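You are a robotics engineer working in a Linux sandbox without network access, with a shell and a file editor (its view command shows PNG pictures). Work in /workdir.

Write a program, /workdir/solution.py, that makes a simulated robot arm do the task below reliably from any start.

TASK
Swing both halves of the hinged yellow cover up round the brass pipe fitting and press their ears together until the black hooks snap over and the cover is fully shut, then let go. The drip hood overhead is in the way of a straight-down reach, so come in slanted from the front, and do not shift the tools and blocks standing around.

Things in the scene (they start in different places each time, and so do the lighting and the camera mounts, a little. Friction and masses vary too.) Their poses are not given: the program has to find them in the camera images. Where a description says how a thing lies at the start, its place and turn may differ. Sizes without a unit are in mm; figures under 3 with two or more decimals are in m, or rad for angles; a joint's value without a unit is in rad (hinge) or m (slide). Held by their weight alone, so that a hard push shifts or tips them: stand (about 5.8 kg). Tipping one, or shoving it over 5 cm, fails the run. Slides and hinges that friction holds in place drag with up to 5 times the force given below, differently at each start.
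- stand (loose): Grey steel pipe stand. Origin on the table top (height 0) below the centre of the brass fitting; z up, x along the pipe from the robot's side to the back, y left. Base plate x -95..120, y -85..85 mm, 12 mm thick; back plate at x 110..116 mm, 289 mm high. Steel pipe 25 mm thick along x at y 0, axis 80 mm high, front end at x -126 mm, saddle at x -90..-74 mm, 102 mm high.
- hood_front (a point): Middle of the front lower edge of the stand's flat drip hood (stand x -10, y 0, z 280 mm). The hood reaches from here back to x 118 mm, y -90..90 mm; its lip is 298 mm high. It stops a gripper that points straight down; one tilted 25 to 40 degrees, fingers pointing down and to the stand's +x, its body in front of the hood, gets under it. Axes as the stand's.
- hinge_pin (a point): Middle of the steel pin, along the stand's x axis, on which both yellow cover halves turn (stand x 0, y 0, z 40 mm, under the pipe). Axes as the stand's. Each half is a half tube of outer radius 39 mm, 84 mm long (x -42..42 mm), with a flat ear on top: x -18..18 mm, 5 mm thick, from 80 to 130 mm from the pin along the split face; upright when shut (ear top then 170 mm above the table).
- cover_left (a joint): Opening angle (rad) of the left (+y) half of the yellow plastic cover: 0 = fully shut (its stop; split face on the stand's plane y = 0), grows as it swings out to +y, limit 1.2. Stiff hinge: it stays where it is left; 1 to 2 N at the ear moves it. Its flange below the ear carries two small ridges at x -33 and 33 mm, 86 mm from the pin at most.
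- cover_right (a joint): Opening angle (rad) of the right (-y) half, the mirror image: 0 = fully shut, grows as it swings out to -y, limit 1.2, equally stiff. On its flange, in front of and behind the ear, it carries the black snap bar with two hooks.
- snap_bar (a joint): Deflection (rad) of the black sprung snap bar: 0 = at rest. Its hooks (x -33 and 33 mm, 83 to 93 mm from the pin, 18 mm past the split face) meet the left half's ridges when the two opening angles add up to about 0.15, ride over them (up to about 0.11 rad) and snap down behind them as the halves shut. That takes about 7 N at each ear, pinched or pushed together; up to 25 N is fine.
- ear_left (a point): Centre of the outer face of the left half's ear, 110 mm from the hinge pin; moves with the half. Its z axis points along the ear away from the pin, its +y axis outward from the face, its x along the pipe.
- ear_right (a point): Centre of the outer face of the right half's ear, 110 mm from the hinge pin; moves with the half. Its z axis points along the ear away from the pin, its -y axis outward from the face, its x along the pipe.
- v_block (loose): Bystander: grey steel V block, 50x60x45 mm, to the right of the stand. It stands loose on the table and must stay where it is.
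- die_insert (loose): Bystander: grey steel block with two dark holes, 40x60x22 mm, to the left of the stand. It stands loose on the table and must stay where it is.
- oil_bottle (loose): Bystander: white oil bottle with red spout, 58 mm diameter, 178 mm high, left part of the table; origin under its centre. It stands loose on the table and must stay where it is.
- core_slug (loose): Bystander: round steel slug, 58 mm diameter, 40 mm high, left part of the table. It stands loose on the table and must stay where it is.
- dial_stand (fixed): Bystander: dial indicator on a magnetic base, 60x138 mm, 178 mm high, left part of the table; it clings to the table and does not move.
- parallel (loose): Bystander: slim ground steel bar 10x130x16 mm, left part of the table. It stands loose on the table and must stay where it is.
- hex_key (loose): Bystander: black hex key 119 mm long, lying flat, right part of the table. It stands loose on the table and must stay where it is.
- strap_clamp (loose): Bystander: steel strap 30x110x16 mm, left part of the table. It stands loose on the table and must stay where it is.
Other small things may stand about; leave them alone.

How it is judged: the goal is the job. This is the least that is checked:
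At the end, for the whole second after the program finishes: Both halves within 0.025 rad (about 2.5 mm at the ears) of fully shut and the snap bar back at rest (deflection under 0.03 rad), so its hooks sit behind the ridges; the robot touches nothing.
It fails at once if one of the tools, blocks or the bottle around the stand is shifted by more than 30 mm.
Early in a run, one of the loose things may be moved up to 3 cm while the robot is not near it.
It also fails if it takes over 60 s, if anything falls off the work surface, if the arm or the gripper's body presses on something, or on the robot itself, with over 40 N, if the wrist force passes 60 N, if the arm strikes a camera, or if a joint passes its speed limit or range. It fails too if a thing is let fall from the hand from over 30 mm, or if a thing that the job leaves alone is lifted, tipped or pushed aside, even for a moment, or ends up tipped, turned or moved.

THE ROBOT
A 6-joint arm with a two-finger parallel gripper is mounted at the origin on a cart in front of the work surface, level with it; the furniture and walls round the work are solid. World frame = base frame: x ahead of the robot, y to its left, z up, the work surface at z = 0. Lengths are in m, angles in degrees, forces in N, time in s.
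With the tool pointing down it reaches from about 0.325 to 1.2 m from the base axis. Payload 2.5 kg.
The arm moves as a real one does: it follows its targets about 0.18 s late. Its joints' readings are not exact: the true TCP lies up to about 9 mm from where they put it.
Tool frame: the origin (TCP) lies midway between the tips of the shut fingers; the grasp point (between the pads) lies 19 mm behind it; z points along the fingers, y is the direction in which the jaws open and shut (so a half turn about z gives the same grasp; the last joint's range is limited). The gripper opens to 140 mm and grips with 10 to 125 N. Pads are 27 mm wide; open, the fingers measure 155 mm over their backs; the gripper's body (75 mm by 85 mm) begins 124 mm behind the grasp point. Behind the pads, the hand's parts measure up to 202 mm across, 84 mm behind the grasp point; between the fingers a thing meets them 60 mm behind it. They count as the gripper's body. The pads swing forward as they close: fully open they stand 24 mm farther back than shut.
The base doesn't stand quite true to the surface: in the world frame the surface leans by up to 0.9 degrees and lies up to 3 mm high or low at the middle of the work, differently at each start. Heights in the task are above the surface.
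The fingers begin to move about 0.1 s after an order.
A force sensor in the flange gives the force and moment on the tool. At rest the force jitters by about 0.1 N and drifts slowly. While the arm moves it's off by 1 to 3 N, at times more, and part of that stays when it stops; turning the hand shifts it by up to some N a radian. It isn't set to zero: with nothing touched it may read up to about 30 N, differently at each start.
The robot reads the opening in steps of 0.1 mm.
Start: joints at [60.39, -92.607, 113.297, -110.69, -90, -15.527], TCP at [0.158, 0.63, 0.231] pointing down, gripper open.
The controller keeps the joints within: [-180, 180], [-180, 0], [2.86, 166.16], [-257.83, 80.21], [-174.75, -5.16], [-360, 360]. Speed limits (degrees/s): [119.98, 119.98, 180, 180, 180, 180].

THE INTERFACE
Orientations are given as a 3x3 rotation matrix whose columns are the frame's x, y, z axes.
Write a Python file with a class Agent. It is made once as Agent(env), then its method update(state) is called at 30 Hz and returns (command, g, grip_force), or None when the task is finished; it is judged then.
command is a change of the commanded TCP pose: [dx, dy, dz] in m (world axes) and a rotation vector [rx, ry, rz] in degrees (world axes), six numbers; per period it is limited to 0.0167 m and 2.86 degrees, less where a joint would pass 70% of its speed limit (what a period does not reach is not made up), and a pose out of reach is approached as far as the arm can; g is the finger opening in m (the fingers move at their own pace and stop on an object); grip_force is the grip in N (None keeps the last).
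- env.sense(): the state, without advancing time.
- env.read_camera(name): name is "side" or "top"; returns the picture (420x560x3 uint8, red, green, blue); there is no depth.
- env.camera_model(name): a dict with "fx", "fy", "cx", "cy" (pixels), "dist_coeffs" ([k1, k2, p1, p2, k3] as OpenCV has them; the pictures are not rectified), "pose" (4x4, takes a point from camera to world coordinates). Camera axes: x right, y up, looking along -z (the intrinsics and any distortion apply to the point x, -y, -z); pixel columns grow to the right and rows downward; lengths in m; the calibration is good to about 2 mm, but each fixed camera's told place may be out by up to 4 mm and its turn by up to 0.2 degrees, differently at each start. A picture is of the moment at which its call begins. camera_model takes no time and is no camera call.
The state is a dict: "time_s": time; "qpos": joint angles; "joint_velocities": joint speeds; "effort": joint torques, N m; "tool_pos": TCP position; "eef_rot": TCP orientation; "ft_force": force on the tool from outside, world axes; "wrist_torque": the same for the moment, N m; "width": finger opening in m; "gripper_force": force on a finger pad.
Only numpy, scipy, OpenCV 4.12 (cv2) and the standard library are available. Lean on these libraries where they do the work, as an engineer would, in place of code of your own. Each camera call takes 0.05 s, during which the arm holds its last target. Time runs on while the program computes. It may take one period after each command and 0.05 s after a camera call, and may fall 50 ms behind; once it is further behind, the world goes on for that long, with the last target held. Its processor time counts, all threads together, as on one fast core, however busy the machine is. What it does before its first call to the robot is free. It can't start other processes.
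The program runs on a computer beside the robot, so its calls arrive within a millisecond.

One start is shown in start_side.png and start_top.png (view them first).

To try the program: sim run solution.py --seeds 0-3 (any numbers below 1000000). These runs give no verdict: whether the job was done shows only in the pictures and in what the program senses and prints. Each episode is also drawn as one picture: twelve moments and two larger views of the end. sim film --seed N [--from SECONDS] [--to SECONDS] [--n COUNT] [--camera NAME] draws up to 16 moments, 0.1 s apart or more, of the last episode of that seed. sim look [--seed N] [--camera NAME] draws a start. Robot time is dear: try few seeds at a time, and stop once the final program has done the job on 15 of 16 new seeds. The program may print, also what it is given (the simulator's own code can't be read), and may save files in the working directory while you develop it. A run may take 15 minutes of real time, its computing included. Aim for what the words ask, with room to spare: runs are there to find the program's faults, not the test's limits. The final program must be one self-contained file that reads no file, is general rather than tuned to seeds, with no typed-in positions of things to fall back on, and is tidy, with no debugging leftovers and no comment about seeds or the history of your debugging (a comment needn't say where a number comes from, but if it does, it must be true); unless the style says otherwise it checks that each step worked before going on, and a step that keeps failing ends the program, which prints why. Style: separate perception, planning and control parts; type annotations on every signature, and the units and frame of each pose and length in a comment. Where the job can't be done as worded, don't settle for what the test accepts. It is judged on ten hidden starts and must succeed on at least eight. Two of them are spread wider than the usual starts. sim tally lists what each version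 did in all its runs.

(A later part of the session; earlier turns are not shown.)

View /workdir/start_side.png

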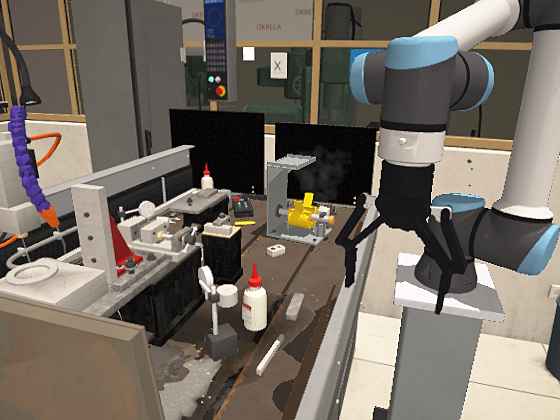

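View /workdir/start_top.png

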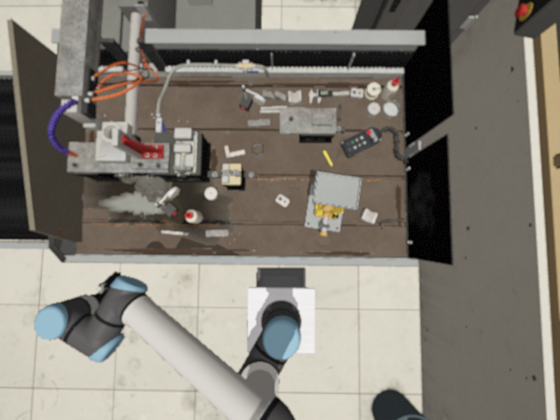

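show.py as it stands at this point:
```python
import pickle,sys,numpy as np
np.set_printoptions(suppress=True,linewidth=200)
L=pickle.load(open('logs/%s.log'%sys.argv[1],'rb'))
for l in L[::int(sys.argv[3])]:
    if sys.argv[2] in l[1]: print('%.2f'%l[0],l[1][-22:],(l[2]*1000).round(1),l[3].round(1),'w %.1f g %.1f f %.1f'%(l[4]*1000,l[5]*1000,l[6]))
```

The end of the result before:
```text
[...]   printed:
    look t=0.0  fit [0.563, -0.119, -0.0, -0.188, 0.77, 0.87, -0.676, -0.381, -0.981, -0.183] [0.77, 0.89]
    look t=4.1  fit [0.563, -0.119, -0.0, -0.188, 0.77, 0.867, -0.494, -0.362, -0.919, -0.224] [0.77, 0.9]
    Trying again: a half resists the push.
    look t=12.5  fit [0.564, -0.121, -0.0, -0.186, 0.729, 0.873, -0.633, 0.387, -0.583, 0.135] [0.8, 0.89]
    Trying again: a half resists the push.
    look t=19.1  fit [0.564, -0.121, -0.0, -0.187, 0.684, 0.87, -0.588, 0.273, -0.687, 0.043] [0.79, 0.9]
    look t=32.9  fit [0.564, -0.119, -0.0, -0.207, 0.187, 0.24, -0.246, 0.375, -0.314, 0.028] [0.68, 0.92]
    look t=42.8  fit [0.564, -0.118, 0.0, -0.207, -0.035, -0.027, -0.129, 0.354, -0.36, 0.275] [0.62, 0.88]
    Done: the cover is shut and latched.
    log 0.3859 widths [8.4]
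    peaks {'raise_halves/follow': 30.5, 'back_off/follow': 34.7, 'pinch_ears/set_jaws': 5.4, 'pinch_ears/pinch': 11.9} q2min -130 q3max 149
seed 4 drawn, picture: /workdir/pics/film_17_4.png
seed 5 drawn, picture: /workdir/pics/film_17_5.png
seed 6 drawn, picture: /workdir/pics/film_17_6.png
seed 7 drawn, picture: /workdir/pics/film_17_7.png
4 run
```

```bash
cd /workdir; python show.py 0.3949 raise_halves/follow 2; echo; python show.py 0.3859 raise_halves/follow 2; echo;  python show.py 0.3705 raise_halves/follow 3; python show.py 0.4093 raise_halves/follow 3;  sim film --seed 6 --from 8.5 --to 10 --n 4
```

```text
9.00 raise_halves/follow [ 15.7 130.6  84.9] [-0.1  0.2 -0. ] w 0.0 g 0.0 f 0.0
9.07 raise_halves/follow [ 15.7 130.6  84.9] [-0.   0.3 -0.2] w 0.0 g 0.0 f 0.0
9.13 raise_halves/follow [ 15.8 130.4  84.8] [ 0.  -0.1 -0.4] w 0.0 g 0.0 f 0.0
9.20 raise_halves/follow [ 15.7 129.7  84.8] [ 0.  -0.5 -0.3] w 0.0 g 0.0 f 0.0
9.27 raise_halves/follow [ 15.8 128.3  84.8] [ 0.8 -0.9 -0.8] w 0.0 g 0.0 f 0.0
9.33 raise_halves/follow [ 15.8 126.1  84.8] [ 1.2 -0.4 -1. ] w 0.0 g 0.0 f 0.0
9.40 raise_halves/follow [ 15.8 123.1  84.8] [ 1.3 -0.2 -1.2] w 0.0 g 0.0 f 0.0
9.47 raise_halves/follow [ 15.8 119.7  84.8] [ 0.2 -0.3 -0.6] w 0.0 g 0.0 f 0.0
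9.53 raise_halves/follow [ 15.8 116.   84.8] [0.2 1.2 0.8] w -0.0 g 0.0 f 1.2
9.60 raise_halves/follow [ 16.2 113.2  85.6] [-5.6 24.4 18.2] w -0.1 g 0.0 f 12.2
15.85 raise_halves/follow [ 15.3 128.5  88. ] [ 0.2 -0.1  0.1] w -0.0 g 0.0 f 0.0
15.92 raise_halves/follow [ 15.4 128.5  88. ] [ 0.3 -0.   0.1] w -0.0 g 0.0 f 0.0
15.98 raise_halves/follow [ 15.4 128.3  87.9] [ 0.4  0.1 -0.3] w -0.0 g 0.0 f 0.0
16.05 raise_halves/follow [ 15.4 127.6  87.9] [-0.2 -0.1  0.3] w -0.0 g 0.0 f 0.0
16.12 raise_halves/follow [ 15.4 126.2  87.9] [-0.2 -0.3  1.2] w -0.0 g 0.0 f 0.0
16.18 raise_halves/follow [ 15.4 123.9  87.9] [ 0.7 -0.8  0.6] w -0.0 g 0.0 f 0.0
16.25 raise_halves/follow [ 15.4 121.   87.9] [ 0.3 -0.7  0.3] w -0.0 g 0.0 f 0.0
16.32 raise_halves/follow [ 15.4 117.6  87.9] [ 0.3 -1.2 -0.6] w -0.0 g 0.0 f 0.0
16.38 raise_halves/follow [ 15.4 113.9  87.9] [-0.   3.7  2.1] w -0.0 g 0.0 f 2.5
16.45 raise_halves/follow [ 15.9 111.1  88.8] [-6.6 24.4 21.5] w -0.1 g 0.0 f 12.7
22.61 raise_halves/follow [ 14.8 125.2  92.5] [ 0.1 -0.  -0.2] w -0.0 g 0.0 f 0.0
22.68 raise_halves/follow [ 14.8 125.1  92.5] [ 0.1  0.7 -0.3] w -0.0 g 0.0 f 0.0
22.74 raise_halves/follow [ 14.8 124.7  92.5] [ 0.4  0.7 -0.6] w -0.0 g 0.0 f 0.0
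22.81 raise_halves/follow [ 14.8 123.7  92.5] [0.4 1.1 0.1] w -0.0 g 0.0 f 0.0
22.88 raise_halves/follow [ 14.8 121.8  92.5] [0.1 1.2 0.3] w -0.0 g 0.0 f 0.0
22.94 raise_halves/follow [ 14.8 119.2  92.5] [-0.   0.5 -0.1] w -0.0 g 0.0 f 0.0
23.01 raise_halves/follow [ 14.8 116.   92.5] [0.4 1.5 0.4] w -0.0 g 0.0 f 0.0
23.07 raise_halves/follow [ 14.8 112.4  92.5] [ 0.9 -0.1  0.3] w -0.0 g 0.0 f 0.0
23.14 raise_halves/follow [ 15.  109.1  92.8] [-3.  16.  11.9] w -0.1 g 0.0 f 8.1

8.94 raise_halves/follow [ 14.8 125.6  92.1] [-0.3 -0.  -0.1] w 0.0 g 0.0 f 0.0
9.01 raise_halves/follow [ 14.8 125.4  92.1] [ 0.   0.5 -0.1] w 0.0 g 0.0 f 0.0
9.07 raise_halves/follow [ 14.8 125.   92.1] [-0.1  1.1 -0.2] w 0.0 g 0.0 f 0.0
9.14 raise_halves/follow [ 14.8 124.   92.1] [ 0.4  0.9 -0.2] w 0.0 g 0.0 f 0.0
9.21 raise_halves/follow [ 14.8 122.1  92. ] [ 0.   0.8 -0.8] w 0.0 g 0.0 f 0.0
9.28 raise_halves/follow [ 14.8 119.5  92. ] [-0.3  0.3 -1.3] w 0.0 g 0.0 f 0.0
9.34 raise_halves/follow [ 14.8 116.3  92. ] [ 0.3  0.3 -0.7] w 0.0 g 0.0 f 0.0
9.41 raise_halves/follow [ 14.9 112.7  92. ] [-0.7  0.9  0.1] w 0.0 g 0.0 f 0.0
9.47 raise_halves/follow [ 14.9 109.   92.1] [-1.4  8.4  3.7] w -0.0 g 0.0 f 4.2
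9.54 raise_halves/follow [ 15.3 106.3  93.4] [-6.4 23.6 18.3] w -0.1 g 0.0 f 11.3
15.61 raise_halves/follow [ 14.2 121.8  97. ] [ 0.1  0.1 -0.2] w -0.0 g 0.0 f 0.0
15.68 raise_halves/follow [ 14.2 121.7  97. ] [ 0.2  0.3 -0.1] w -0.0 g 0.0 f 0.0
15.74 raise_halves/follow [ 14.2 121.3  96.9] [ 0.3  0.5 -0.4] w -0.0 g 0.0 f 0.0
15.81 raise_halves/follow [ 14.2 120.2  96.9] [ 0.3  1.2 -0.4] w -0.0 g 0.0 f 0.0
15.88 raise_halves/follow [ 14.2 118.4  96.9] [ 0.4  1.8 -0.1] w -0.0 g 0.0 f 0.0
15.94 raise_halves/follow [ 14.2 115.8  96.9] [-0.3  1.2 -0. ] w -0.0 g 0.0 f 0.0
16.01 raise_halves/follow [ 14.2 112.5  96.9] [-0.5  1.  -0. ] w -0.0 g 0.0 f 0.0
16.07 raise_halves/follow [ 14.2 108.9  96.9] [-0.1  0.1 -0. ] w -0.0 g 0.0 f 0.0
16.14 raise_halves/follow [ 14.3 105.4  97. ] [-1.2 11.9  6.8] w -0.0 g 0.0 f 5.3
22.12 raise_halves/follow [ 13.5 117.6 102.1] [ 0.1  0.  -0.2] w -0.0 g 0.0 f 0.0
22.18 raise_halves/follow [ 13.5 117.5 102.1] [-0.4  0.3 -0.3] w -0.0 g 0.0 f 0.0
22.25 raise_halves/follow [ 13.5 117.3 102. ] [ 0.   0.4 -0.1] w -0.0 g 0.0 f 0.0
22.32 raise_halves/follow [ 13.5 116.6 102. ] [-0.3  0.5  0.3] w -0.0 g 0.0 f 0.0
22.38 raise_halves/follow [ 13.5 115.2 102. ] [-0.8  0.2  0. ] w -0.0 g 0.0 f 0.0
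22.45 raise_halves/follow [ 13.5 113.  102. ] [ 0.2  0.8 -0.2] w -0.0 g 0.0 f 0.0
22.52 raise_halves/follow [ 13.5 110.  102. ] [-0.6  0.6  0.3] w -0.0 g 0.0 f 0.0
22.58 raise_halves/follow [ 13.5 106.6 102. ] [-0.7  1.   0.1] w -0.0 g 0.0 f 0.0
22.65 raise_halves/follow [ 13.5 103.  102. ] [ 0.2  1.3 -0.3] w -0.0 g 0.0 f 0.0
22.72 raise_halves/follow [ 13.7  99.7 102.5] [-1.3 13.   8.5] w -0.0 g 0.0 f 5.2
22.78 raise_halves/follow [ 13.7  96.3 103.7] [-0.2 10.5  7.7] w -0.0 g 0.0 f 4.9
22.85 raise_halves/follow [ 13.7  93.2 105.8] [-0.7 10.8  8.7] w -0.0 g 0.0 f 4.9
22.92 raise_halves/follow [ 13.4  90.3 108.1] [2.1 7.3 6.1] w -0.0 g 0.0 f 3.4
22.98 raise_halves/follow [ 12.9  87.2 110.5] [2.3 2.6 0.5] w -0.0 g 0.0 f 1.6
23.05 raise_halves/follow [ 12.1  84.4 112.7] [ 0.4  2.1 -2.1] w -0.0 g 0.0 f 1.0
23.12 raise_halves/follow [ 11.4  81.5 115.1] [ 0.   2.5 -2.3] w -0.0 g 0.0 f 0.9
23.18 raise_halves/follow [ 10.9  78.7 117.7] [ 0.3  2.6 -1.8] w -0.0 g 0.0 f 0.9
23.25 raise_halves/follow [ 10.4  75.8 120.3] [-0.1  2.7 -0.8] w -0.0 g 0.0 f 0.9
23.32 raise_halves/follow [  9.9  72.9 122.9] [-0.4  2.2 -2.5] w -0.0 g 0.0 f 0.9
23.38 raise_halves/follow [  9.5  69.9 125.4] [-1.6  2.7 -1.6] w -0.0 g 0.0 f 0.8
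23.45 raise_halves/follow [  9.   66.8 127.9] [-0.7  3.3 -1.5] w -0.0 g 0.0 f 0.9
23.52 raise_halves/follow [  8.5  63.7 130.3] [ 0.5  2.2 -2.4] w -0.0 g 0.0 f 0.9
23.58 raise_halves/follow [  8.   60.5 132.5] [ 0.3  2.5 -1.1] w -0.0 g 0.0 f 0.9
23.65 raise_halves/follow [  7.5  57.3 134.7] [ 0.5  1.3 -1.4] w -0.0 g 0.0 f 0.9
23.72 raise_halves/follow [  7.   54.  136.9] [ 0.7  2.  -1.7] w -0.0 g 0.0 f 0.9
23.78 raise_halves/follow [  6.5  50.7 138.9] [ 0.4  2.1 -2.4] w -0.0 g 0.0 f 0.9
23.85 raise_halves/follow [  6.1  47.7 140.7] [ 0.2  2.  -2.7] w -0.0 g 0.0 f 0.9
24.05 raise_halves/follow [  5.2  42.3 143.9] [-0.5  1.5 -2.5] w -0.0 g 0.0 f 0.9
24.12 raise_halves/follow [  5.1  41.7 144.2] [ 0.1  1.8 -1.9] w -0.0 g 0.0 f 0.9
24.18 raise_halves/follow [  5.1  41.7 144.4] [-0.3  0.9 -1.3] w -0.0 g 0.0 f 0.5
24.25 raise_halves/follow [  5.1  42.5 144.6] [-1.  -0.3 -0.3] w -0.0 g 0.0 f 0.0
24.32 raise_halves/follow [  5.1  44.6 144.8] [-0.4 -0.   0.6] w -0.0 g 0.0 f 0.0
24.38 raise_halves/follow [  4.2  47.  145.7] [ 0.1 -0.7 -1.7] w -0.0 g 0.0 f 0.0
24.45 raise_halves/follow [  2.3  48.7 148.3] [-1.3 -0.8 -0.8] w -0.0 g 0.0 f 0.0
24.52 raise_halves/follow [ -0.5  49.6 152.1] [ 0.2 -0.8 -1.1] w -0.0 g 0.0 f 0.0
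24.58 raise_halves/follow [ -3.7  50.1 156.6] [-1.2  0.5 -1.3] w -0.0 g 0.0 f 0.0
24.65 raise_halves/follow [ -7.3  50.4 161.5] [-1.   0.1  0.3] w -0.0 g 0.0 f 0.0
24.72 raise_halves/follow [-11.   50.5 166.5] [-0.6 -1.1 -0.5] w -0.0 g 0.0 f 0.0
24.78 raise_halves/follow [-14.9  50.6 171.7] [-0.5 -0.   0.3] w -0.0 g 0.0 f 0.0
24.85 raise_halves/follow [-18.7  50.6 176.9] [-0.7  0.5  0.2] w -0.0 g 0.0 f 0.0
24.92 raise_halves/follow [-22.6  50.6 182.1] [ 0.5  0.5 -0. ] w -0.0 g 0.0 f 0.0
24.98 raise_halves/follow [-26.5  50.6 187.3] [-0.4  0.  -0.3] w -0.0 g 0.0 f 0.0
25.05 raise_halves/follow [-30.2  50.6 192.3] [-2.  -0.9 -1. ] w -0.0 g 0.0 f 0.0
25.12 raise_halves/follow [-33.4  50.6 196.7] [-1.1  0.2 -0.2] w -0.0 g 0.0 f 0.0
28.32 raise_halves/follow [  16.4 -134.1   79.5] [-0.1  0.1 -0. ] w -0.0 g 0.0 f 0.0
28.38 raise_halves/follow [  16.4 -134.    79.4] [-0.  -0.1 -0.1] w -0.0 g 0.0 f 0.0
28.45 raise_halves/follow [  16.4 -133.6   79.4] [-0.5 -0.7 -0. ] w -0.0 g 0.0 f 0.0
28.52 raise_halves/follow [  16.4 -132.6   79.4] [-0.3 -0.2  0.2] w -0.0 g 0.0 f 0.0
28.58 raise_halves/follow [  16.4 -130.8   79.4] [-0.6  0.3 -1.1] w -0.0 g 0.0 f 0.0
28.65 raise_halves/follow [  16.4 -128.1   79.4] [-0.5  0.3 -0.9] w -0.0 g 0.0 f 0.0
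28.72 raise_halves/follow [  16.4 -124.9   79.4] [-0.1 -0.4 -1.5] w -0.0 g 0.0 f 0.0
28.78 raise_halves/follow [  16.5 -121.3   79.4] [-0.  -0.1 -1.4] w -0.0 g 0.0 f 0.0
28.85 raise_halves/follow [  16.4 -117.6   79.4] [-0.1  0.3 -1.2] w -0.0 g 0.0 f 0.0
28.92 raise_halves/follow [  16.3 -114.    80. ] [ 0.4 -0.1 -1.4] w -0.0 g 0.0 f 0.0
28.98 raise_halves/follow [  16.1 -110.9   81.6] [ 0.  -1.3 -0.8] w -0.0 g 0.0 f 0.0
29.05 raise_halves/follow [  15.8 -108.3   83.9] [ 0.4  0.2 -0.8] w -0.0 g 0.0 f 0.0
29.12 raise_halves/follow [  15.4 -105.9   86.7] [ 1.4 -0.9 -2.5] w -0.0 g 0.0 f 0.8
29.18 raise_halves/follow [  15.  -103.6   89.8] [ 1.6 -1.8 -1.8] w -0.0 g 0.0 f 0.8
29.25 raise_halves/follow [  14.6 -101.3   92.8] [ 1.3 -2.4 -2.1] w -0.0 g 0.0 f 0.8
29.32 raise_halves/follow [ 14.2 -98.9  96. ] [ 0.9 -2.5 -0.9] w -0.0 g 0.0 f 0.8
29.38 raise_halves/follow [ 13.8 -96.5  99.1] [ 1.2 -2.  -0.9] w -0.0 g 0.0 f 0.8
29.45 raise_halves/follow [ 13.3 -94.  102.1] [ 1.2 -1.2 -1.3] w -0.0 g 0.0 f 0.8
29.52 raise_halves/follow [ 12.9 -91.4 105.1] [ 1.2 -1.6 -0.4] w -0.0 g 0.0 f 0.8
29.58 raise_halves/follow [ 12.4 -88.8 108.1] [ 0.2 -3.6 -1.4] w -0.0 g 0.0 f 0.8
29.65 raise_halves/follow [ 12.  -86.1 111. ] [-0.6 -3.6 -1.3] w -0.0 g 0.0 f 0.8
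29.72 raise_halves/follow [ 11.5 -83.4 113.8] [ 0.7 -2.6 -1.6] w -0.0 g 0.0 f 0.8
29.78 raise_halves/follow [ 11.1 -80.5 116.5] [ 1.4 -2.1 -1.5] w -0.0 g 0.0 f 0.9
29.85 raise_halves/follow [ 10.6 -77.6 119.2] [ 1.1 -2.5 -2.2] w -0.0 g 0.0 f 0.8
29.92 raise_halves/follow [ 10.1 -74.6 121.8] [ 1.9 -2.2 -2.5] w -0.0 g 0.0 f 0.8
29.98 raise_halves/follow [  9.7 -71.6 124.3] [ 1.2 -1.4 -1.1] w -0.0 g 0.0 f 0.8
30.05 raise_halves/follow [  9.2 -68.6 126.8] [ 1.5 -0.9 -1.7] w -0.0 g 0.0 f 0.8
30.12 raise_halves/follow [  8.7 -65.4 129.2] [ 0.8 -1.6 -2.2] w -0.0 g 0.0 f 0.8
30.18 raise_halves/follow [  8.2 -62.2 131.5] [ 0.7 -1.3 -1.5] w -0.0 g 0.0 f 0.8
30.25 raise_halves/follow [  7.8 -59.  133.8] [ 1.4 -1.9 -1.6] w -0.0 g 0.0 f 0.8
30.32 raise_halves/follow [  7.3 -55.7 136. ] [ 0.8 -2.1 -1.2] w -0.0 g 0.0 f 0.8
30.38 raise_halves/follow [  6.8 -52.4 138.1] [ 1.7 -1.9 -2.8] w -0.0 g 0.0 f 0.8
30.45 raise_halves/follow [  6.3 -49.2 140. ] [ 1.2 -1.3 -1.1] w -0.0 g 0.0 f 0.8
30.52 raise_halves/follow [  5.9 -46.4 141.6] [ 1.3 -1.7 -1.7] w -0.0 g 0.0 f 0.8
30.72 raise_halves/follow [  5.3 -41.8 144.2] [ 0.3 -1.1 -1.9] w -0.0 g 0.0 f 0.8
30.78 raise_halves/follow [  5.2 -41.5 144.5] [ 0.2 -1.5 -2.3] w -0.0 g 0.0 f 0.8
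30.85 raise_halves/follow [  5.2 -41.9 144.6] [ 0.2  0.2 -1. ] w -0.0 g 0.0 f 0.0
30.92 raise_halves/follow [  5.1 -43.4 144.7] [ 0.8  0.3 -1.4] w -0.0 g 0.0 f 0.0
30.98 raise_halves/follow [  4.8 -45.9 145.1] [ 0.2 -0.1 -1.5] w -0.0 g 0.0 f 0.0
31.05 raise_halves/follow [  3.4 -48.  146.8] [ 1.6 -0.2 -1.4] w -0.0 g 0.0 f 0.0
31.12 raise_halves/follow [  1.  -49.3 150.1] [ 1.2 -0.5 -0.7] w -0.0 g 0.0 f 0.0
31.18 raise_halves/follow [ -2.1 -50.  154.3] [ 0.8 -0.9 -1. ] w -0.0 g 0.0 f 0.0
31.25 raise_halves/follow [ -5.5 -50.4 159. ] [-0.1 -0.6 -1.1] w -0.0 g 0.0 f 0.0
31.32 raise_halves/follow [ -9.2 -50.7 164. ] [ 0.4  0.4 -0.8] w -0.0 g 0.0 f 0.0
31.38 raise_halves/follow [-13.  -50.8 169.1] [-0.   0.5  0.3] w -0.0 g 0.0 f 0.0
31.45 raise_halves/follow [-16.8 -50.9 174.3] [-0.   0.6 -1.5] w -0.0 g 0.0 f 0.0
31.52 raise_halves/follow [-20.7 -50.9 179.5] [ 0.6 -0.4 -0.9] w -0.0 g 0.0 f 0.0
31.58 raise_halves/follow [-24.6 -50.9 184.7] [ 0.1 -0.4 -1.8] w -0.0 g 0.0 f 0.0
31.65 raise_halves/follow [-28.5 -50.9 189.9] [ 0.6 -0.  -0.2] w -0.0 g 0.0 f 0.0
31.72 raise_halves/follow [-32.  -50.9 194.6] [-0.  -0.4 -0.4] w -0.0 g 0.0 f 0.0

8.94 raise_halves/follow [ 15.7 130.7  84.8] [-0.1 -0.2 -0.1] w 0.0 g 0.0 f 0.0
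9.04 raise_halves/follow [ 15.8 130.2  84.8] [-0.3  0.3 -0.2] w 0.0 g 0.0 f 0.0
9.14 raise_halves/follow [ 15.8 128.3  84.7] [0.3 0.8 0.3] w 0.0 g 0.0 f 0.0
9.24 raise_halves/follow [ 15.8 124.7  84.7] [0.1 0.4 0.7] w 0.0 g 0.0 f 0.0
9.34 raise_halves/follow [ 15.8 119.7  84.7] [0.5 1.2 0. ] w 0.0 g 0.0 f 0.0
9.44 raise_halves/follow [ 15.8 114.2  84.8] [-0.2  8.1 -0.4] w -0.0 g 0.0 f 3.9
15.81 raise_halves/follow [ 15.1 127.4  89.5] [-0.2  0.1  0.5] w -0.0 g 0.0 f 0.0
15.91 raise_halves/follow [ 15.2 127.2  89.5] [-0.6  0.2  0.2] w -0.0 g 0.0 f 0.0
16.01 raise_halves/follow [ 15.2 125.9  89.5] [-0.2  0.1  0.2] w -0.0 g 0.0 f 0.0
16.11 raise_halves/follow [ 15.2 122.8  89.5] [-0.5  0.8  0.2] w -0.0 g 0.0 f 0.0
16.21 raise_halves/follow [ 15.2 118.2  89.5] [ 0.6  0.5 -0. ] w -0.0 g 0.0 f 0.0
16.31 raise_halves/follow [ 15.2 112.8  89.5] [0.5 0.4 0.2] w -0.0 g 0.0 f 0.0
16.41 raise_halves/follow [ 15.2 107.8  90.2] [-0.7 12.7  6.4] w -0.0 g 0.0 f 6.5
16.51 raise_halves/follow [ 15.4 103.9  93.6] [-2.  17.8 12.1] w -0.1 g 0.0 f 8.7
16.61 raise_halves/follow [15.1 99.8 97.7] [ 1.9 14.1  7.9] w -0.1 g 0.0 f 6.6
16.71 raise_halves/follow [ 14.4  95.6 101.8] [6.3 8.3 2.6] w -0.0 g 0.0 f 3.8
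16.81 raise_halves/follow [ 13.4  91.4 105.7] [ 3.1  3.1 -0.2] w -0.0 g 0.0 f 2.1
16.91 raise_halves/follow [ 12.3  87.3 109.6] [ 1.9  4.8 -1.3] w -0.0 g 0.0 f 1.7
17.01 raise_halves/follow [ 11.5  83.3 113.7] [1.5 5.5 0. ] w -0.0 g 0.0 f 1.6
17.11 raise_halves/follow [ 10.8  79.  117.8] [0.5 4.3 0.8] w -0.0 g 0.0 f 1.3
17.21 raise_halves/follow [ 10.1  74.6 121.7] [ 2.2  4.8 -3.4] w -0.0 g 0.0 f 1.6
17.31 raise_halves/follow [  9.3  70.1 125.4] [ 1.7  3.5 -1.6] w -0.0 g 0.0 f 1.6
17.41 raise_halves/follow [  8.6  65.4 129. ] [ 1.6  4.  -2.4] w -0.0 g 0.0 f 1.7
17.51 raise_halves/follow [  7.8  60.7 132.5] [ 2.   3.7 -3.3] w -0.0 g 0.0 f 1.7
17.61 raise_halves/follow [  7.1  55.8 135.7] [ 0.4  3.9 -3.4] w -0.0 g 0.0 f 1.7
17.71 raise_halves/follow [  6.4  50.9 138.8] [ 1.4  3.7 -3.9] w -0.0 g 0.0 f 1.7
17.81 raise_halves/follow [  5.8  46.5 141.4] [ 0.5  3.5 -3.8] w -0.0 g 0.0 f 1.7
18.01 raise_halves/follow [  5.1  42.  144. ] [ 2.   4.2 -3.2] w -0.0 g 0.0 f 1.7
18.11 raise_halves/follow [  5.   41.8 144.3] [ 1.9  2.6 -2.6] w -0.0 g 0.0 f 1.2
18.21 raise_halves/follow [  5.1  43.5 144.7] [-0.5 -1.1  0.4] w -0.0 g 0.0 f 0.0
18.31 raise_halves/follow [  4.2  47.  145.7] [-0.3  1.  -0.5] w -0.0 g 0.0 f 0.0
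18.41 raise_halves/follow [  1.   49.2 150. ] [0.5 0.2 0.3] w -0.0 g 0.0 f 0.0
18.51 raise_halves/follow [ -3.7  50.2 156.6] [ 1.6 -1.  -0.5] w -0.0 g 0.0 f 0.0
18.61 raise_halves/follow [ -9.1  50.5 164. ] [0.3 0.2 0.4] w -0.0 g 0.0 f 0.0
18.71 raise_halves/follow [-14.9  50.6 171.7] [ 1.1  1.5 -0.4] w -0.0 g 0.0 f 0.0
18.81 raise_halves/follow [-20.7  50.7 179.5] [0.6 0.4 0. ] w -0.0 g 0.0 f 0.0
18.91 raise_halves/follow [-26.5  50.7 187.3] [-0.6  0.8  0.8] w -0.0 g 0.0 f 0.0
19.01 raise_halves/follow [-31.9  50.7 194.6] [-0.7  0.5 -0.2] w -0.0 g 0.0 f 0.0
22.31 raise_halves/follow [  16.8 -136.3   75.9] [0.2 0.1 0. ] w -0.0 g 0.0 f 0.0
22.41 raise_halves/follow [  16.8 -136.2   75.9] [ 0.  -0.2  0.3] w -0.0 g 0.0 f 0.0
22.51 raise_halves/follow [  16.9 -135.3   75.9] [-0.4 -1.3  0.1] w -0.0 g 0.0 f 0.0
22.61 raise_halves/follow [  16.9 -132.9   75.9] [-0.8 -0.8  0.1] w 0.0 g 0.0 f 0.0
22.71 raise_halves/follow [  16.9 -128.7   75.8] [-0.2 -0.5 -0.5] w -0.0 g 0.0 f 0.0
22.81 raise_halves/follow [  16.9 -123.4   75.8] [ 0.3 -0.2 -0. ] w -0.0 g 0.0 f 0.0
22.91 raise_halves/follow [  16.8 -117.9   76. ] [-0.5 -0.9 -0.3] w -0.0 g 0.0 f 0.0
23.01 raise_halves/follow [  16.5 -113.1   78.1] [ 0.4  0.4 -1.4] w -0.0 g 0.0 f 0.0
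23.11 raise_halves/follow [  16.  -109.4   81.8] [ 1.5 -3.7 -4.5] w -0.0 g 0.0 f 1.5
23.21 raise_halves/follow [  15.4 -106.1   86.4] [ 1.3 -3.6 -2.5] w -0.0 g 0.0 f 1.6
23.31 raise_halves/follow [  14.9 -102.7   91.1] [-1.3 -5.1 -2.7] w -0.0 g 0.0 f 1.6
23.41 raise_halves/follow [ 14.2 -99.1  95.9] [ 1.7 -4.7 -1.8] w -0.0 g 0.0 f 1.6
23.51 raise_halves/follow [ 13.6 -95.5 100.5] [-0.  -5.1 -1.3] w -0.0 g 0.0 f 1.7
23.61 raise_halves/follow [ 12.9 -91.7 105.1] [-0.4 -6.7 -2.4] w -0.0 g 0.0 f 1.7
23.71 raise_halves/follow [ 12.3 -87.7 109.5] [ 0.8 -5.2 -2.8] w -0.0 g 0.0 f 1.8
23.81 raise_halves/follow [ 11.6 -83.5 113.7] [ 2.7 -5.3 -3.9] w -0.0 g 0.0 f 1.7
23.91 raise_halves/follow [ 10.8 -79.2 117.8] [ 1.8 -3.3 -2.3] w -0.0 g 0.0 f 1.6
24.01 raise_halves/follow [ 10.1 -74.8 121.7] [ 1.2 -4.6 -2.1] w -0.0 g 0.0 f 1.6
24.11 raise_halves/follow [  9.4 -70.3 125.5] [ 2.1 -4.9 -2.7] w -0.0 g 0.0 f 1.6
24.21 raise_halves/follow [  8.7 -65.6 129.1] [ 1.4 -4.1 -2.7] w -0.0 g 0.0 f 1.6
24.31 raise_halves/follow [  8.  -60.8 132.6] [ 1.8 -3.3 -3. ] w -0.0 g 0.0 f 1.6
24.41 raise_halves/follow [  7.2 -55.9 135.9] [ 1.3 -3.5 -2.7] w -0.0 g 0.0 f 1.6
24.51 raise_halves/follow [  6.5 -50.9 139. ] [ 1.2 -4.3 -3.4] w -0.0 g 0.0 f 1.6
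24.61 raise_halves/follow [  5.9 -46.5 141.5] [ 1.9 -3.4 -3.4] w -0.0 g 0.0 f 1.6
24.81 raise_halves/follow [  5.2 -42.  144.1] [ 2.3 -3.8 -2.8] w -0.0 g 0.0 f 1.6
24.91 raise_halves/follow [  5.1 -41.7 144.5] [ 1.9 -2.5 -2.7] w -0.0 g 0.0 f 1.1
25.01 raise_halves/follow [  5.1 -43.5 144.7] [-0.   0.1 -0.1] w -0.0 g 0.0 f 0.0
25.11 raise_halves/follow [  4.2 -47.  145.7] [ 2.  -0.6 -0.5] w -0.0 g 0.0 f 0.0
25.21 raise_halves/follow [  1.  -49.3 150.1] [ 1.2 -1.3 -0.8] w -0.0 g 0.0 f 0.0
25.31 raise_halves/follow [ -3.7 -50.3 156.6] [ 0.3 -0.6 -1. ] w -0.0 g 0.0 f 0.0
25.41 raise_halves/follow [ -9.2 -50.6 164. ] [-0.4 -0.   0.5] w -0.0 g 0.0 f 0.0
25.51 raise_halves/follow [-14.9 -50.8 171.7] [ 0.4 -0.7 -0.2] w -0.0 g 0.0 f 0.0
25.61 raise_halves/follow [-20.7 -50.8 179.5] [-0.6  0.  -0.3] w -0.0 g 0.0 f 0.0
25.71 raise_halves/follow [-26.5 -50.9 187.3] [0.9 0.3 0.3] w -0.0 g 0.0 f 0.0
25.81 raise_halves/follow [-31.9 -50.9 194.6] [-0.3 -1.4 -0.1] w -0.0 g 0.0 f 0.0
8.67 raise_halves/follow [ 12.4 110.5 109.8] [0.2 0.1 0.2] w 0.0 g 0.0 f 0.0
8.77 raise_halves/follow [ 12.4 110.3 109.7] [0.1 0.4 0. ] w 0.0 g 0.0 f 0.0
8.87 raise_halves/follow [ 12.4 109.  109.7] [0.2 0.  0.2] w 0.0 g 0.0 f 0.0
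8.97 raise_halves/follow [ 12.4 106.  109.7] [1.2 0.7 0.1] w 0.0 g 0.0 f 0.0
9.07 raise_halves/follow [ 12.4 101.4 109.7] [0.2 0.4 0.5] w 0.0 g 0.0 f 0.0
9.17 raise_halves/follow [ 12.4  96.  109.7] [-0.5 -0.   1.8] w 0.0 g 0.0 f 0.0
9.27 raise_halves/follow [ 12.3  90.8 110.2] [1.5 8.3 2.5] w -0.0 g 0.0 f 4.6
9.37 raise_halves/follow [ 12.5  86.3 113. ] [ 0.1 11.3  7.2] w -0.0 g 0.0 f 6.4
9.47 raise_halves/follow [ 12.   81.8 116.5] [5.1 8.2 3.3] w -0.0 g 0.0 f 4.2
9.57 raise_halves/follow [ 11.3  77.2 120. ] [5.1 4.8 0.3] w -0.0 g 0.0 f 2.4
9.67 raise_halves/follow [ 10.3  72.7 123.4] [ 3.6  6.  -0.5] w -0.0 g 0.0 f 2.0
9.77 raise_halves/follow [  9.4  68.2 126.9] [ 1.7  4.8 -1.2] w -0.0 g 0.0 f 1.8
9.87 raise_halves/follow [  8.7  63.6 130.5] [ 1.6  4.3 -0.3] w -0.0 g 0.0 f 1.9
9.97 raise_halves/follow [  7.8  58.8 133.8] [ 3.5  3.5 -2.3] w -0.0 g 0.0 f 1.9
10.07 raise_halves/follow [  7.   54.  136.9] [ 2.   3.7 -3.3] w -0.0 g 0.0 f 1.9
10.17 raise_halves/follow [  6.2  49.2 139.8] [ 2.4  3.8 -2.6] w -0.0 g 0.0 f 2.0
10.47 raise_halves/follow [  5.   41.8 144.1] [ 1.7  3.2 -2.9] w -0.0 g 0.0 f 2.0
10.57 raise_halves/follow [  5.   42.  144.3] [ 0.  -0.3  0.2] w -0.0 g 0.0 f 0.0
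10.67 raise_halves/follow [  5.1  44.6 144.8] [ 0.4 -0.7 -0.1] w -0.0 g 0.0 f 0.0
10.77 raise_halves/follow [  3.4  47.9 146.8] [ 0.5 -0.9 -1.2] w -0.0 g 0.0 f 0.0
10.87 raise_halves/follow [ -0.5  49.6 152. ] [-0.4  0.1  0. ] w -0.0 g 0.0 f 0.0
10.97 raise_halves/follow [ -5.5  50.3 159. ] [1.1 0.6 0.5] w -0.0 g 0.0 f 0.0
11.07 raise_halves/follow [-11.   50.6 166.5] [-0.1  0.7  0.6] w -0.0 g 0.0 f 0.0
11.17 raise_halves/follow [-16.7  50.7 174.3] [ 0.2 -0.1  0.6] w -0.0 g 0.0 f 0.0
11.27 raise_halves/follow [-22.6  50.7 182.1] [0.5 0.3 0.3] w -0.0 g 0.0 f 0.0
11.37 raise_halves/follow [-28.4  50.7 189.9] [-1.5  0.1  0.5] w -0.0 g 0.0 f 0.0
11.47 raise_halves/follow [-33.4  50.7 196.7] [ 0.7 -0.   0.2] w -0.0 g 0.0 f 0.0
14.17 raise_halves/follow [  9.5 -90.  127.6] [0.2 0.1 0. ] w -0.0 g 0.0 f 0.0
14.27 raise_halves/follow [  9.5 -89.5 127.6] [-0.2  0.3 -0.3] w -0.0 g 0.0 f 0.0
14.37 raise_halves/follow [  9.5 -87.7 127.6] [-0.1 -0.4  0.2] w -0.0 g 0.0 f 0.0
14.47 raise_halves/follow [  9.6 -84.1 127.6] [ 0.  -1.4  0.4] w -0.0 g 0.0 f 0.0
14.57 raise_halves/follow [  9.6 -79.2 127.6] [-0.  -1.   0.6] w -0.0 g 0.0 f 0.0
14.67 raise_halves/follow [  9.5 -73.7 127.6] [-0.4  0.2 -0.3] w -0.0 g 0.0 f 0.0
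14.77 raise_halves/follow [  9.3 -68.2 128.4] [ 0.5 -0.9 -0.7] w -0.0 g 0.0 f 0.0
14.87 raise_halves/follow [  8.8 -63.5 130.8] [ 1.7 -4.3 -1.8] w -0.0 g 0.0 f 1.6
14.97 raise_halves/follow [  8.2 -58.7 133.8] [ 1.2 -5.1 -1.8] w -0.0 g 0.0 f 1.6
15.07 raise_halves/follow [  7.4 -53.9 137. ] [ 1.3 -5.4 -1.7] w -0.0 g 0.0 f 1.6
15.17 raise_halves/follow [  6.6 -49.1 139.9] [ 2.1 -4.  -3.5] w -0.0 g 0.0 f 1.7
15.47 raise_halves/follow [  5.2 -41.7 144.2] [ 0.9 -3.5 -2.7] w -0.0 g 0.0 f 1.7
15.57 raise_halves/follow [  5.1 -42.  144.5] [-0.2 -0.2 -0.1] w -0.0 g 0.0 f 0.0
15.67 raise_halves/follow [  5.1 -44.6 144.8] [ 0.6 -0.  -0.8] w -0.0 g 0.0 f 0.0
15.77 raise_halves/follow [  3.4 -48.  146.8] [-0.1 -0.7 -0.9] w -0.0 g 0.0 f 0.0
15.87 raise_halves/follow [ -0.5 -49.7 152.1] [ 1.1 -0.9 -0.4] w -0.0 g 0.0 f 0.0
15.97 raise_halves/follow [ -5.5 -50.5 159. ] [-1.  -0.2 -1.9] w -0.0 g 0.0 f 0.0
16.07 raise_halves/follow [-11.  -50.8 166.5] [-1.3 -1.  -0.3] w -0.0 g 0.0 f 0.0
16.17 raise_halves/follow [-16.8 -50.9 174.3] [-1.  -0.8 -0.6] w -0.0 g 0.0 f 0.0
16.27 raise_halves/follow [-22.6 -50.9 182.1] [ 0.  -1.3 -1.3] w -0.0 g 0.0 f 0.0
16.37 raise_halves/follow [-28.4 -50.9 189.9] [ 0.3 -0.4 -0.9] w -0.0 g 0.0 f 0.0
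16.47 raise_halves/follow [-33.4 -50.9 196.7] [-0.7 -0.5  0.6] w -0.0 g 0.0 f 0.0
picture: /workdir/pics/part_1_6.png
```

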